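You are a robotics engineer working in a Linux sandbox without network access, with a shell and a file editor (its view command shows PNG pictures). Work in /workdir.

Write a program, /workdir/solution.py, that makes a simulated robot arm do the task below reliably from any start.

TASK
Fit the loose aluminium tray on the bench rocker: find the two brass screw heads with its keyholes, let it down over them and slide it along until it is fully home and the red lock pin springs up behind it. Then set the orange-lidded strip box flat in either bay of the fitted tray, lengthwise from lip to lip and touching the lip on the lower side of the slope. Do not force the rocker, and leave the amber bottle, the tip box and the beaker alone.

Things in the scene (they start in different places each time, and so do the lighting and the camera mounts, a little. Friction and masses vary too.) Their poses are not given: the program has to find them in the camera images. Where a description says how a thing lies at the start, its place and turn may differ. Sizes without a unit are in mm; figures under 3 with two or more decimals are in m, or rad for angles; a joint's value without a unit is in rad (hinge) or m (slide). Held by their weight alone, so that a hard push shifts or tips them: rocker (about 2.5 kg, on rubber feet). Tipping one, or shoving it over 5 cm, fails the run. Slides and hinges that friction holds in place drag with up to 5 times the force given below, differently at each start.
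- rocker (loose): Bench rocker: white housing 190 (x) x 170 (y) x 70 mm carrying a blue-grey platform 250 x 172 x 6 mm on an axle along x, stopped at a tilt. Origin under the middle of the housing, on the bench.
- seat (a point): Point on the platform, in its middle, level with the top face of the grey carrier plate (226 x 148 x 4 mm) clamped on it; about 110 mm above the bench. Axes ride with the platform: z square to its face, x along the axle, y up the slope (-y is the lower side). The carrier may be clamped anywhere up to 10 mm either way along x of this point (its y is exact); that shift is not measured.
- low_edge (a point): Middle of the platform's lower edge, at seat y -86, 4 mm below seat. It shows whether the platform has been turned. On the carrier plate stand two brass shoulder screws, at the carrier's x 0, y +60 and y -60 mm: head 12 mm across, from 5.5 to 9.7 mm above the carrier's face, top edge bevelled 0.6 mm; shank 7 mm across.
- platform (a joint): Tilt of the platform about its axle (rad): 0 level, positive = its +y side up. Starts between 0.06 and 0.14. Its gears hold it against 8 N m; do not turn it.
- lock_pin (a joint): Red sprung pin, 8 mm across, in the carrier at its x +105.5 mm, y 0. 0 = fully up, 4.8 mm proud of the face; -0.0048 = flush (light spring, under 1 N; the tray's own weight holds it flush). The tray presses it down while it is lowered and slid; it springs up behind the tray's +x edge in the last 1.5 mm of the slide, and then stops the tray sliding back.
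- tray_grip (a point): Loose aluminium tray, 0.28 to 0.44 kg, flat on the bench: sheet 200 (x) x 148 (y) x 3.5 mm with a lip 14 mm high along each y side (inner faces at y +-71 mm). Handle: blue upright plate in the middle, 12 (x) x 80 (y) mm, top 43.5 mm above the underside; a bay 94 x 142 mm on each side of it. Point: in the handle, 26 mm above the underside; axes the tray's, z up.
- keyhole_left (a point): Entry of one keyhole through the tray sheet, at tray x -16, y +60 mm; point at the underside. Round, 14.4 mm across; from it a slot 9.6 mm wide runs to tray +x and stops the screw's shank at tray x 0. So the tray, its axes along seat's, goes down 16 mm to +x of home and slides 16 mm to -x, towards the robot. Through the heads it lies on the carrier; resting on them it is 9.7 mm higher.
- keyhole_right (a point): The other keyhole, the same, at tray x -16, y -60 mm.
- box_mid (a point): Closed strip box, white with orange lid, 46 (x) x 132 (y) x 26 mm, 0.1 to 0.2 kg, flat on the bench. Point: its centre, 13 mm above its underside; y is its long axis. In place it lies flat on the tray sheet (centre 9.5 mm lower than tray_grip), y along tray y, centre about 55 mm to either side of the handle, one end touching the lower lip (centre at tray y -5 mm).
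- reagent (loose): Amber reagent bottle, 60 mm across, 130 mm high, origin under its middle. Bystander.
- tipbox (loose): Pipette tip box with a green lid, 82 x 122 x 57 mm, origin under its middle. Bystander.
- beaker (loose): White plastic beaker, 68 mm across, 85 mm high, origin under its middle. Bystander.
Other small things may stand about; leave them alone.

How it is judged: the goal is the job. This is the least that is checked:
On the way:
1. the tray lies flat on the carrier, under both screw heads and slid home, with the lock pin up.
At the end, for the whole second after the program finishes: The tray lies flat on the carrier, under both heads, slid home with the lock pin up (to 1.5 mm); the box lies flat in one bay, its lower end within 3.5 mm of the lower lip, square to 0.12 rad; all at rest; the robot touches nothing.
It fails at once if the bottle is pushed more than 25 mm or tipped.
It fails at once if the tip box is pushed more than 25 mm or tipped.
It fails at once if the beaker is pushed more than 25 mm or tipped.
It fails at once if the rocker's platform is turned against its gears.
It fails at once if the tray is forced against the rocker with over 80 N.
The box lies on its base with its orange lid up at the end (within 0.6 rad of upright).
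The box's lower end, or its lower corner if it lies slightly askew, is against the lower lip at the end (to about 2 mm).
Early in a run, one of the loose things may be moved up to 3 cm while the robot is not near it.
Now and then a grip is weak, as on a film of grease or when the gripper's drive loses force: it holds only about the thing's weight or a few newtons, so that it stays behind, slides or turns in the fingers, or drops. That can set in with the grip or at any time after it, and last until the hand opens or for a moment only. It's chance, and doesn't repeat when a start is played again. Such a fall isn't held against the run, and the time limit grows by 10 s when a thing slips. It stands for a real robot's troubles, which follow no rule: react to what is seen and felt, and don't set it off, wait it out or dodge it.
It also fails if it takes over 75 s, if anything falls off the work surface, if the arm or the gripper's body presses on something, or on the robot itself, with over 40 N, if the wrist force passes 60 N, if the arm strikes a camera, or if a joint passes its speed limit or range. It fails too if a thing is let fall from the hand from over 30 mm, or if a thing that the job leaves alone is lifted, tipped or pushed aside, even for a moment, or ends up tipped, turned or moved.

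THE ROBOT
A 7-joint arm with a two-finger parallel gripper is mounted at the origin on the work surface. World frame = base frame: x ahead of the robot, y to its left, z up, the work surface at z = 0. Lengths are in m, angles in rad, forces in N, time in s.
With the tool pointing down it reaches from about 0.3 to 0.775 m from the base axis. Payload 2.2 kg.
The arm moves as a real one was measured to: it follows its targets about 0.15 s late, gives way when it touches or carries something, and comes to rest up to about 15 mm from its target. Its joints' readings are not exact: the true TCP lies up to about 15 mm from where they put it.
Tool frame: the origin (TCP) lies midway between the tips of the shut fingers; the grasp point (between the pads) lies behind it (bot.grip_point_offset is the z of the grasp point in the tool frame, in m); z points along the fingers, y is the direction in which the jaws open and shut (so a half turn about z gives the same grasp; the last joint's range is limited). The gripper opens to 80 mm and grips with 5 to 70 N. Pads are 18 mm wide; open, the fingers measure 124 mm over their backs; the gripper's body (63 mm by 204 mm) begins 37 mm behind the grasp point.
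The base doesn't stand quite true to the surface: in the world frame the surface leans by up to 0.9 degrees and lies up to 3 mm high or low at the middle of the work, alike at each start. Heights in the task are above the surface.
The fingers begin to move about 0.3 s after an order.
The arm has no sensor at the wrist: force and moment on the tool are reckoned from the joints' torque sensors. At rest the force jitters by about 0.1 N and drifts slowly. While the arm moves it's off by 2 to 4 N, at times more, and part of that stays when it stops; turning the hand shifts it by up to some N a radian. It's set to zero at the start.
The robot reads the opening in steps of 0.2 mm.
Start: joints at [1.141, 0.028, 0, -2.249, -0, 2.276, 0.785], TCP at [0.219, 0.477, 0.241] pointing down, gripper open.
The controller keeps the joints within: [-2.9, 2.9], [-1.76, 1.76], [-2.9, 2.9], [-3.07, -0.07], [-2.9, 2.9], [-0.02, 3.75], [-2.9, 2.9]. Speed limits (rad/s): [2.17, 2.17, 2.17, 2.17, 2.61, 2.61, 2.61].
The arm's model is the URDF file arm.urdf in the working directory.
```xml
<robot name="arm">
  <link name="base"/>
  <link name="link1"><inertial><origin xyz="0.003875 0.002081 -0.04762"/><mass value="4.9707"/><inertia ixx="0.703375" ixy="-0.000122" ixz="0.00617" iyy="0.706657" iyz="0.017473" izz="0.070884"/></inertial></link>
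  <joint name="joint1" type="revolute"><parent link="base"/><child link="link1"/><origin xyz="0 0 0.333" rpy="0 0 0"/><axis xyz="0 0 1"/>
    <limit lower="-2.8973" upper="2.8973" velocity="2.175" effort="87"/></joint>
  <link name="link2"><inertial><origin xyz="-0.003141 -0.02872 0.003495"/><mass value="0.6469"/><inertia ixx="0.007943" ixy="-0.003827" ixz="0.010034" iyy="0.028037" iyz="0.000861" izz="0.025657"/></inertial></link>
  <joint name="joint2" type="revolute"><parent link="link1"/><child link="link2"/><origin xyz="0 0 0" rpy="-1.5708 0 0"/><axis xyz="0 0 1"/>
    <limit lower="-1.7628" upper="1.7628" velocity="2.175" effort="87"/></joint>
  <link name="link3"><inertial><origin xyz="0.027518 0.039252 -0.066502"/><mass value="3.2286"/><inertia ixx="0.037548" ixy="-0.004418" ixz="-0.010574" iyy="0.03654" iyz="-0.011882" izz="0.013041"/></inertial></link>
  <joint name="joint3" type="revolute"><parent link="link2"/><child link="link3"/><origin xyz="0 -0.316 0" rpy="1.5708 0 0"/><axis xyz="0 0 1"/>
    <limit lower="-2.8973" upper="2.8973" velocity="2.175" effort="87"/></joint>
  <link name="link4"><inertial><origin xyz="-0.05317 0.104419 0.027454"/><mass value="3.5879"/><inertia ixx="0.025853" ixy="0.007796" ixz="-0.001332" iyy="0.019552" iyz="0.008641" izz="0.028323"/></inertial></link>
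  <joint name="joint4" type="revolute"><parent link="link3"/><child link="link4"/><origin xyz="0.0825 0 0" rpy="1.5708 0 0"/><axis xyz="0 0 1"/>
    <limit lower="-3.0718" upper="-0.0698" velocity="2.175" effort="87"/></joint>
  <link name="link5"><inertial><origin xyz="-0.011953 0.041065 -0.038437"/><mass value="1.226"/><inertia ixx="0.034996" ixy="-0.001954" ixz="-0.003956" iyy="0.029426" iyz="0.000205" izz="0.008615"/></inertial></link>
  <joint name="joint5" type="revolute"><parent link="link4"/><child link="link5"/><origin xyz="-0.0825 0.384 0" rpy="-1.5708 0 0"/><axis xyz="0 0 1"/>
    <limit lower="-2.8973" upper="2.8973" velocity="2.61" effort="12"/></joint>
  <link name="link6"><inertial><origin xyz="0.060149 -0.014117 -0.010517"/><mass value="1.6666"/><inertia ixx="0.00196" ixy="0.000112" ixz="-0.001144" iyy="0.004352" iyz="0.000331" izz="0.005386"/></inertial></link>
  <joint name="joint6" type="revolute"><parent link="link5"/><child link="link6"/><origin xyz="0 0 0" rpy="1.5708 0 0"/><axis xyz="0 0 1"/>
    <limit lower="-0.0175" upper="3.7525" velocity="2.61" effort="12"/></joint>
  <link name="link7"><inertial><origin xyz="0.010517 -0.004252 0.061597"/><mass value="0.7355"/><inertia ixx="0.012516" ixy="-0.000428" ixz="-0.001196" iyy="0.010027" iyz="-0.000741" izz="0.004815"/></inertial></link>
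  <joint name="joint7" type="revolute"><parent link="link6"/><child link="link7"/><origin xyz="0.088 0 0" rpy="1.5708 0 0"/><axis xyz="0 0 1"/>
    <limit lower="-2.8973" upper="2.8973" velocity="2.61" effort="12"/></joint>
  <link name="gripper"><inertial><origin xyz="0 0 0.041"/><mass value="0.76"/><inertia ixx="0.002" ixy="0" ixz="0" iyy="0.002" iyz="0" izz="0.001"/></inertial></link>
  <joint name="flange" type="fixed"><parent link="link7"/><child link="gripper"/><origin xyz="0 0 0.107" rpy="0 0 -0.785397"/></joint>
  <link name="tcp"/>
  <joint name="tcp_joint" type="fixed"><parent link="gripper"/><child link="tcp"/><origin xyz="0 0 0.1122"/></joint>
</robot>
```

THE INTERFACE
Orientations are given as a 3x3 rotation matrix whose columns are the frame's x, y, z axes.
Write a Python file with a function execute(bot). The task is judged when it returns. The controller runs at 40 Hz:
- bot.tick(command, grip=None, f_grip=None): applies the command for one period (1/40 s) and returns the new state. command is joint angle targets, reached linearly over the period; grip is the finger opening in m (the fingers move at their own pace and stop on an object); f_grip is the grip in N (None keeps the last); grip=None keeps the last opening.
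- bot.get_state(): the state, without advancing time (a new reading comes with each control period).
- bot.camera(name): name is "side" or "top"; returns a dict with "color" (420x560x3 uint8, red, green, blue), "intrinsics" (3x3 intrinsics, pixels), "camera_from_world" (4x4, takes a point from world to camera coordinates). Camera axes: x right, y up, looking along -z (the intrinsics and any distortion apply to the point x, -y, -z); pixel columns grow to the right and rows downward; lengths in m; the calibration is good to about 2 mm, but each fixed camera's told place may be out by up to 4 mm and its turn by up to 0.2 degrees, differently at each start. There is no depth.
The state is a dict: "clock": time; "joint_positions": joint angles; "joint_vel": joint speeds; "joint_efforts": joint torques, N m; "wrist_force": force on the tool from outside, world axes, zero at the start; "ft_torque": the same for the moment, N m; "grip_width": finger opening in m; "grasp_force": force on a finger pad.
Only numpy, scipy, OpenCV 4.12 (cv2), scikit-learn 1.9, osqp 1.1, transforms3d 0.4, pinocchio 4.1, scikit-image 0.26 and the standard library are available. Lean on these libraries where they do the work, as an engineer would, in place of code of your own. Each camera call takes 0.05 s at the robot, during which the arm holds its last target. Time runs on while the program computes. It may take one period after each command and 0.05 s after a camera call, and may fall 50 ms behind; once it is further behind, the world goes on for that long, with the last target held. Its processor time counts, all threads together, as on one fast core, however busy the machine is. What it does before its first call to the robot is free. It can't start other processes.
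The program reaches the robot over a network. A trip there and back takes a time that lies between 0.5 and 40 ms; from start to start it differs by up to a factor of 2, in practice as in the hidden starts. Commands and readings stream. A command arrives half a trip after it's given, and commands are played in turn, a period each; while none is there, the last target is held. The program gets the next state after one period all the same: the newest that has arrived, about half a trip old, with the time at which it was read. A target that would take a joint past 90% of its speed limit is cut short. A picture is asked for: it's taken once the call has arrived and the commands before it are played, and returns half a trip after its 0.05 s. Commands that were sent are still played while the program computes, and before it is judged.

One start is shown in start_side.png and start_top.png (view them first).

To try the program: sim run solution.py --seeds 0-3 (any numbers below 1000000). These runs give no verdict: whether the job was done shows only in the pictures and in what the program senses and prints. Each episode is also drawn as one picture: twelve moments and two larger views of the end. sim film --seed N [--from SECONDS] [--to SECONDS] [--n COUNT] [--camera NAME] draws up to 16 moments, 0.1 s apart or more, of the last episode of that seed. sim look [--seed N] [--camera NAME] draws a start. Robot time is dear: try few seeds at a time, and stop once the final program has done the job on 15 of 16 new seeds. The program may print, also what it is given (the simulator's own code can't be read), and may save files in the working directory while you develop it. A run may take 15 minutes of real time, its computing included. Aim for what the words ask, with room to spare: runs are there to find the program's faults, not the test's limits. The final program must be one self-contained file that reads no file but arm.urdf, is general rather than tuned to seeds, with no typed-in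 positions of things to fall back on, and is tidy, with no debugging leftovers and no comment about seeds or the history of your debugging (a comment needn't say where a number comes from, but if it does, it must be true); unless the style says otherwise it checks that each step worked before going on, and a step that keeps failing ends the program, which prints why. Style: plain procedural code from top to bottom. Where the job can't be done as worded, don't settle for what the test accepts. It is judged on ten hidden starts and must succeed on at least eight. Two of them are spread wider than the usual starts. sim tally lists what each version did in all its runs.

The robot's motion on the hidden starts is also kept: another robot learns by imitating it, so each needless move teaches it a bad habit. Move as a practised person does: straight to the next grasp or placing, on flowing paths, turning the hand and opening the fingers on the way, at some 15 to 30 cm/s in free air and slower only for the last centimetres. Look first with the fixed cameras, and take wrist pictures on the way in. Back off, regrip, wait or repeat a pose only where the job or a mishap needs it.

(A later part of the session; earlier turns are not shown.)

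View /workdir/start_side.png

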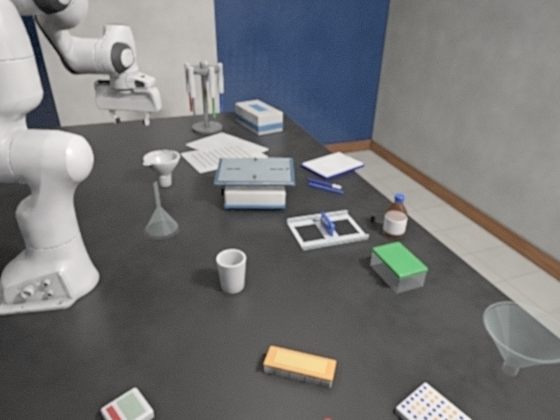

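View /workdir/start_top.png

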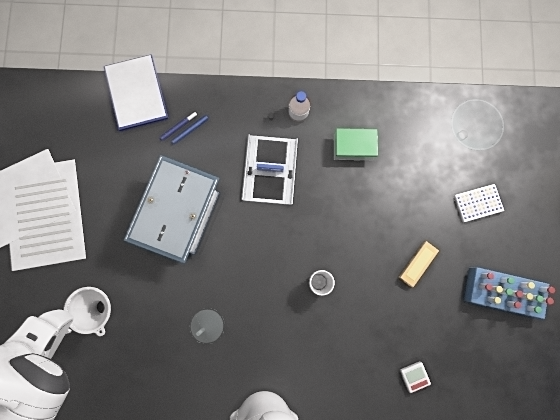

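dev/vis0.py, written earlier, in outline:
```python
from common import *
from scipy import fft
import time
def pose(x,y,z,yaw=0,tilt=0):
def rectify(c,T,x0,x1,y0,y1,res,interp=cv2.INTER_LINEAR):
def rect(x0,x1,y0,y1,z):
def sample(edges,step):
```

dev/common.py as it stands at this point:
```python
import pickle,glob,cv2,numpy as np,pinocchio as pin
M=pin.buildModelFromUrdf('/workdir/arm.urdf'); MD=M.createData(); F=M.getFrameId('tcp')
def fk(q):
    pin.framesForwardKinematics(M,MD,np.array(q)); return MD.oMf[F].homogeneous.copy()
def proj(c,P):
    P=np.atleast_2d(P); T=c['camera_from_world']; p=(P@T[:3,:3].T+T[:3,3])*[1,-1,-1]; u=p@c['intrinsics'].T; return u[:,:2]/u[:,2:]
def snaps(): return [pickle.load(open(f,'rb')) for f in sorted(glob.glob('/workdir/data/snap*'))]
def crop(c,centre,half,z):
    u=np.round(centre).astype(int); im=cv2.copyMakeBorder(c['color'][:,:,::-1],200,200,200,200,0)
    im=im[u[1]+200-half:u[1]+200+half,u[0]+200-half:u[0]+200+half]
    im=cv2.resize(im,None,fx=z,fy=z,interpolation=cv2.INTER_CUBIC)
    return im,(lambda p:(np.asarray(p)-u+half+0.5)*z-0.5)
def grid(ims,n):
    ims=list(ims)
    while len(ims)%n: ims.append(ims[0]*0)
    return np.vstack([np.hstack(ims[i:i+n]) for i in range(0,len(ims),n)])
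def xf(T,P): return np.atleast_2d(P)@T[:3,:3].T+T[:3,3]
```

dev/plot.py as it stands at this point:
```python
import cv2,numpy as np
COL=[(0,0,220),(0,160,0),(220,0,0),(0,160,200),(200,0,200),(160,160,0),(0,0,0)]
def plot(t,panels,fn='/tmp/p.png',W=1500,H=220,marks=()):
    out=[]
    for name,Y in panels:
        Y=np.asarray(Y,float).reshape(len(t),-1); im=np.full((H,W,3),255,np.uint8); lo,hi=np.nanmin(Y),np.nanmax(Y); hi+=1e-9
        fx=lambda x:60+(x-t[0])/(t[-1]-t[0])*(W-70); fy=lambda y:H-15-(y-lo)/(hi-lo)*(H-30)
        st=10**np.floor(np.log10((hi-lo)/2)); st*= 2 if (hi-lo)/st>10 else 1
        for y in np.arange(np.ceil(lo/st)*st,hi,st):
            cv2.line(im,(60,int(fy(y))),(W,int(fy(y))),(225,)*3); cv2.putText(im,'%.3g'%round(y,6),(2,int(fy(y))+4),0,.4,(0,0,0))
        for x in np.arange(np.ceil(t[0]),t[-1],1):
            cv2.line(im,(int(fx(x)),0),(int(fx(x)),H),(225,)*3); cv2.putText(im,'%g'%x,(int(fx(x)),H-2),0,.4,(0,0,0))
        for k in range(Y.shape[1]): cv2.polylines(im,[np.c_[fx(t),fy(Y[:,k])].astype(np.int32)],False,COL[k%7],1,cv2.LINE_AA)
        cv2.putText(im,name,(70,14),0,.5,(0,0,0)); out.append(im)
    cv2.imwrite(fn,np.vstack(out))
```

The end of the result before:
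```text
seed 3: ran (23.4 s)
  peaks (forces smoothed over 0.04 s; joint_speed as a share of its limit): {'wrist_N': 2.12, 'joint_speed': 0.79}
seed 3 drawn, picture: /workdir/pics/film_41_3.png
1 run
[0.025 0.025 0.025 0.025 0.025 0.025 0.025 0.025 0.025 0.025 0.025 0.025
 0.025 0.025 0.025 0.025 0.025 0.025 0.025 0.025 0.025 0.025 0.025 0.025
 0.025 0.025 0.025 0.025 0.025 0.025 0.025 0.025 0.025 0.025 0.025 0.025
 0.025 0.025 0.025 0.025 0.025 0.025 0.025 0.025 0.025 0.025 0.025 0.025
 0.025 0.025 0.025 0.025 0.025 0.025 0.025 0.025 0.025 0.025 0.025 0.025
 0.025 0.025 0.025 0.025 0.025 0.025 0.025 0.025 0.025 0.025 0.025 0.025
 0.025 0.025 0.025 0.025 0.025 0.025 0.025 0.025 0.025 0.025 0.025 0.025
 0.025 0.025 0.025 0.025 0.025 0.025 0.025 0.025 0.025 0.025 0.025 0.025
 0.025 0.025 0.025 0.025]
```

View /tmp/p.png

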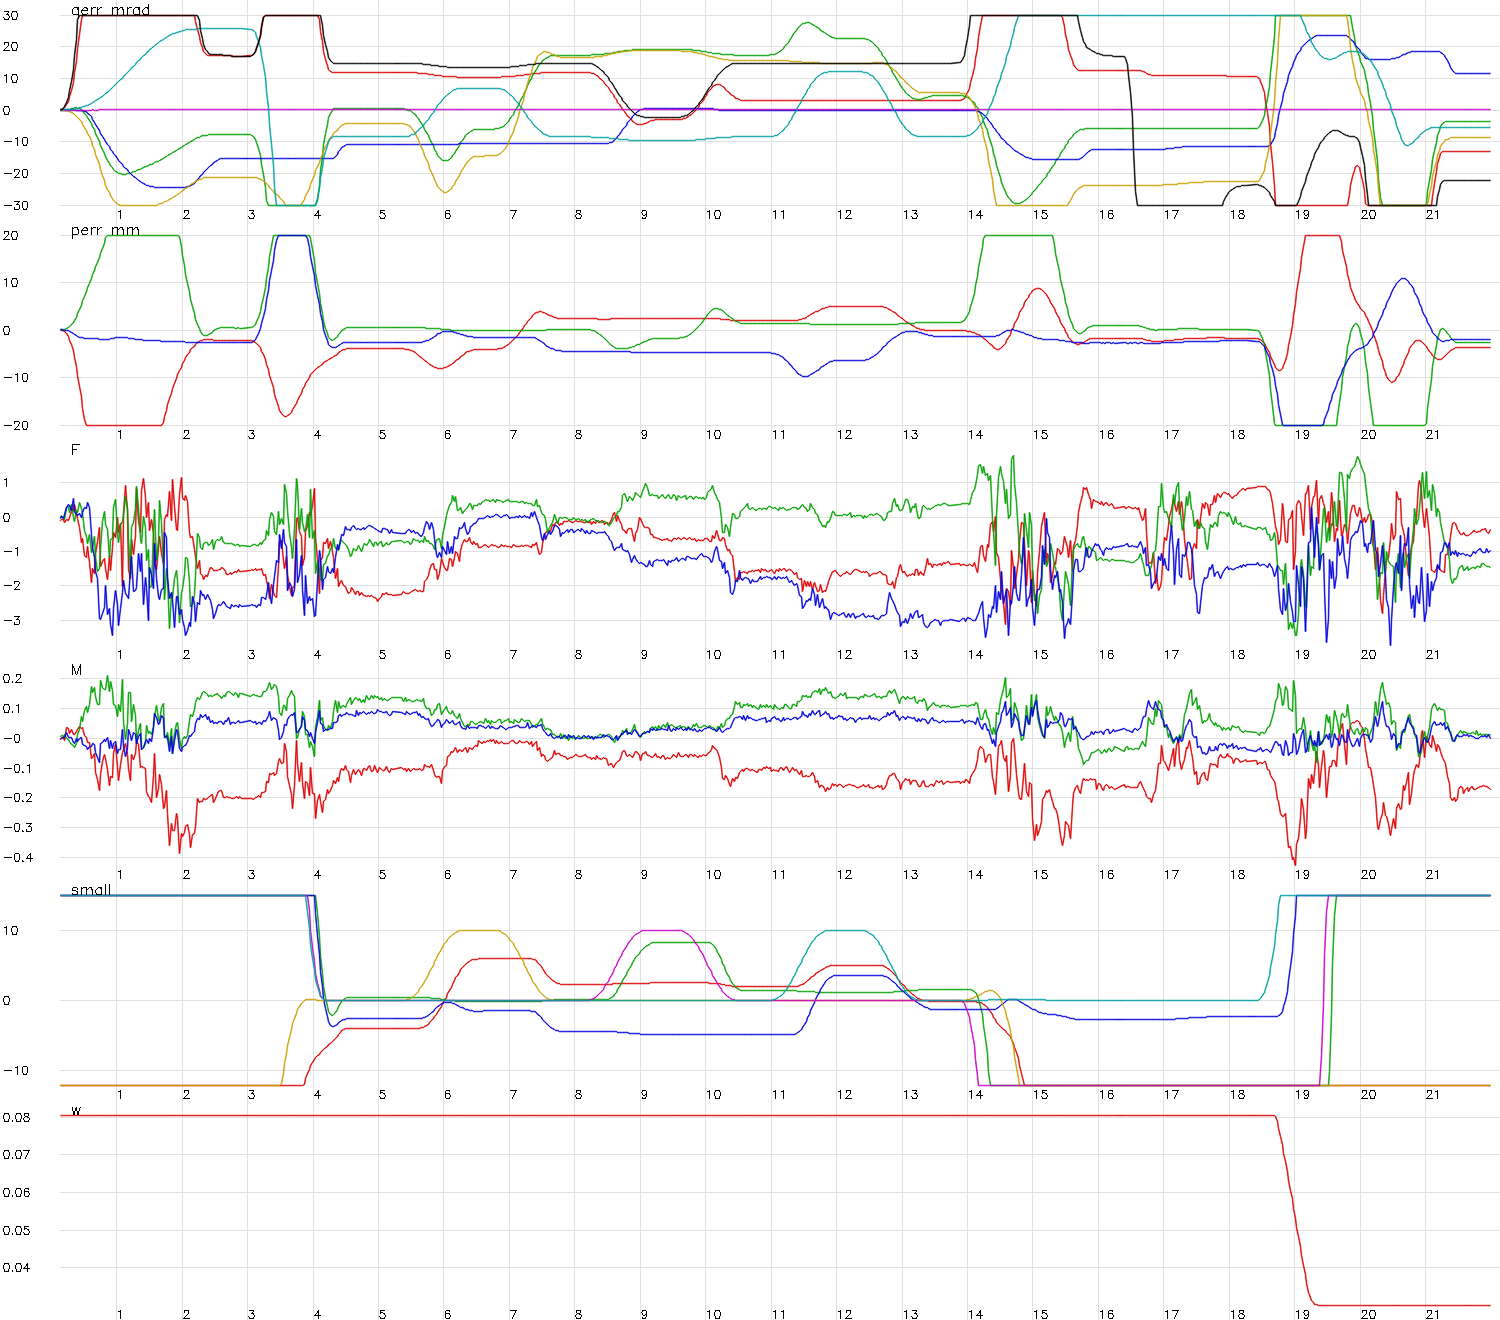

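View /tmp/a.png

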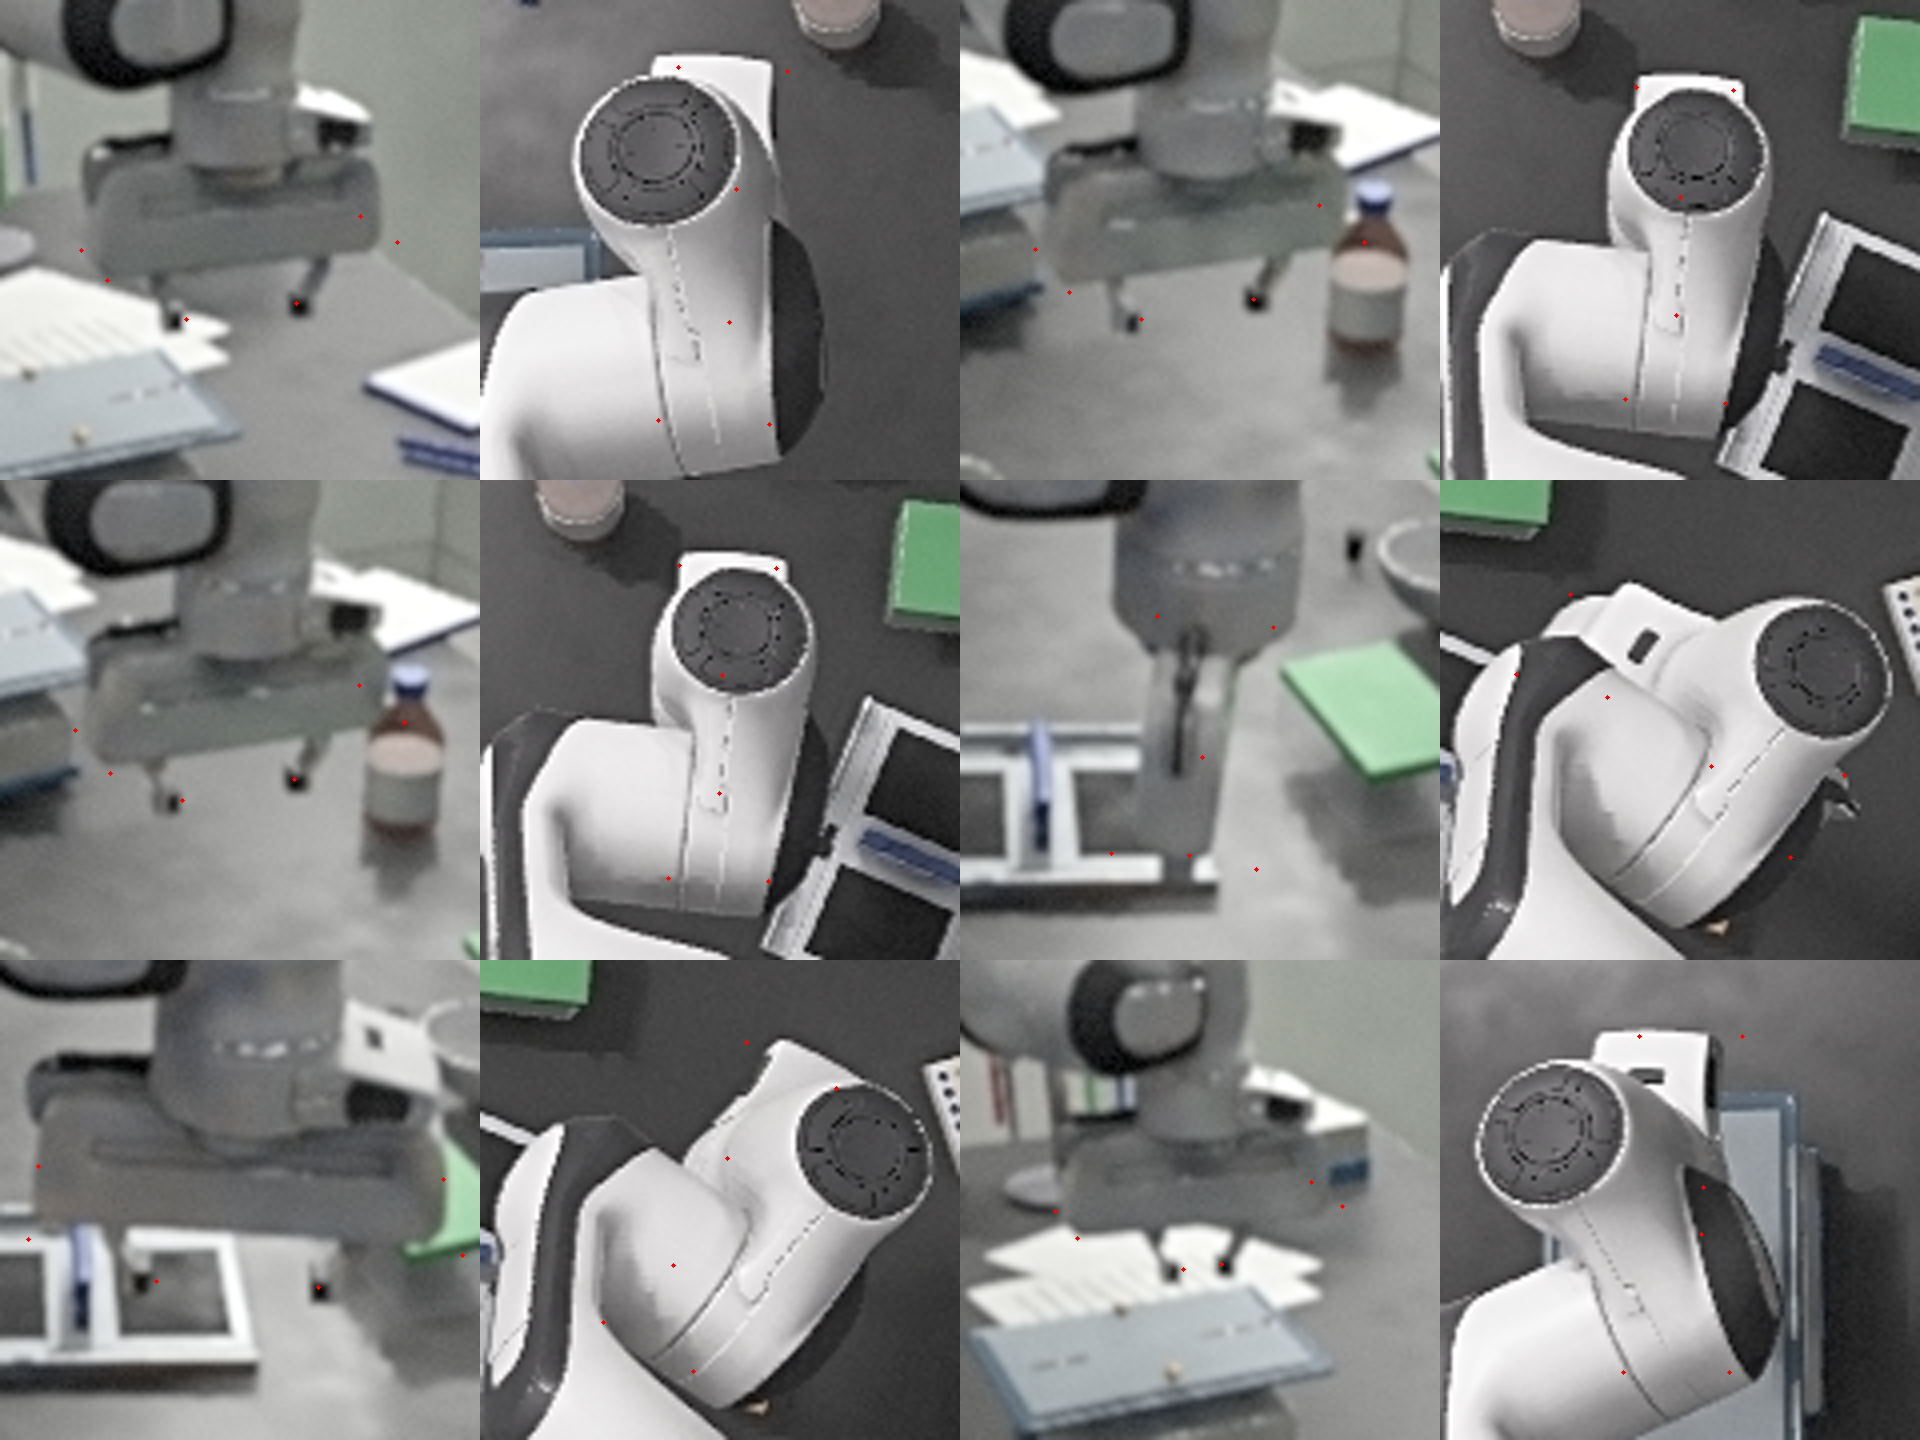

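```bash
cd /workdir/dev; cat > t1.py <<'E'
from vis0 import *
D=snaps()
def shifts(cam,T,h):
    ims=[rectify(d[cam],T,-h,h,-h,h,.001,cv2.INTER_CUBIC).mean(2) for d in D]
    def e(i):
        g=np.log(i+20); g=cv2.GaussianBlur(g,(0,0),2); m=np.hypot(cv2.Sobel(g,-1,1,0),cv2.Sobel(g,-1,0,1)); return m/(m+.1)
    ims=[e(i) for i in ims]; ref=np.mean(ims,0)
    for it in range(4):
        S=[];al=[]
        for im in ims:
            _,W=cv2.findTransformECC(ref,im,np.eye(2,3,dtype=np.float32),cv2.MOTION_TRANSLATION)
            S.append(W[::-1,2]); al.append(cv2.warpAffine(im,W,im.shape[::-1],flags=cv2.INTER_LINEAR|cv2.WARP_INVERSE_MAP,borderMode=cv2.BORDER_REPLICATE))
        ref=np.mean(al,0)
    return np.array(S),ref
def vert(x,y,z):
    T=np.eye(4); T[:3,:3]=np.array([[0,0,-1],[1,0,0],[0,-1,0]]).T; T[:3,3]=x,y,z; return T
a,r1=shifts('side',vert(.219,.477,.31),.11)
# pipette stand
c=D[0]['side']
b,r2=shifts('side',vert(.55,.8,.17),.11)
p,r3=shifts('top',pose(.5,.62,0),.11)
h,r4=shifts('top',pose(.21,.46,.45),.11)
print(a.std(0),b.std(0),(a-b).std(0),p.std(0),h.std(0),(p-h).std(0))
print(np.corrcoef(np.c_[a,b,p,h].T).round(2))
cv2.imwrite('/tmp/a.png',cv2.resize(np.hstack([r1,r2,r3,r4])*255,None,fx=2,fy=2))
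E
python t1.py 2>&1 | grep -v WARN
cat > t2.py <<'E'
from common import *; from plot import plot
L,P=pickle.load(open('../data/ident.pkl','rb'))
t=np.array([s['clock'] for c,s in L]); C=np.array([c for c,s in L]); Q=np.array([s['joint_positions'] for c,s in L]); V=np.array([s['joint_vel'] for c,s in L]); E=np.array([s['joint_efforts'] for c,s in L])
Kq=np.diag([40,30,50,25,35,25,10.]);Kx=np.diag([750,750,750,15,15,15.]);Dq=np.diag([4,6,5,5,3,2,1.]);Dx=np.diag([37,37,37,2,2,2.])
A=np.gradient(V,t,axis=0); tau=[];G=[]
for i in range(len(t)):
    J=pin.computeFrameJacobian(M,MD,Q[i],F,pin.LOCAL_WORLD_ALIGNED).copy(); z=fk(Q[i])[:3,2]
    J[:3]+=pin.skew(z*.1122)@J[3:]
    c=(C[max(i-1,0)]+C[max(i-2,0)])/2
    g=pin.computeGeneralizedGravity(M,MD,Q[i]).copy(); ine=pin.rnea(M,MD,Q[i],V[i],A[i])-g
    tau.append((J.T@Kx@J+Kq)@(c-Q[i])-(J.T@Dx@J+Dq)@V[i]-ine); G.append(E[i]-g-ine)
tau=np.array(tau);G=np.array(G)
plot(t,[(f'j{j+1} tau, effort-g, v*3',np.c_[tau[:,j],G[:,j],np.clip(V[:,j]*30,-1,1)]) for j in range(7)],H=190)
E
python t2.py
```

View /tmp/p.png

View /tmp/a.png

```text
/workdir/dev/t1.py:6: RuntimeWarning: invalid value encountered in log
  g=np.log(i+20); g=cv2.GaussianBlur(g,(0,0),2); m=np.hypot(cv2.Sobel(g,-1,1,0),cv2.Sobel(g,-1,0,1)); return m/(m+.1)
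Traceback (most recent call last):
  File "/workdir/dev/t1.py", line 22, in <module>
    h,r4=shifts('top',pose(.21,.46,.45),.11)
         ~~~~~~^^^^^^^^^^^^^^^^^^^^^^^^^^^^^
  File "/workdir/dev/t1.py", line 11, in shifts
    _,W=cv2.findTransformECC(ref,im,np.eye(2,3,dtype=np.float32),cv2.MOTION_TRANSLATION)
        ~~~~~~~~~~~~~~~~~~~~^^^^^^^^^^^^^^^^^^^^^^^^^^^^^^^^^^^^^^^^^^^^^^^^^^^^^^^^^^^^
cv2.error: OpenCV(4.12.0) /io/opencv/modules/video/src/ecc.cpp:574: error: (-7:Iterations do not converge) NaN encountered. in function 'findTransformECC'
```

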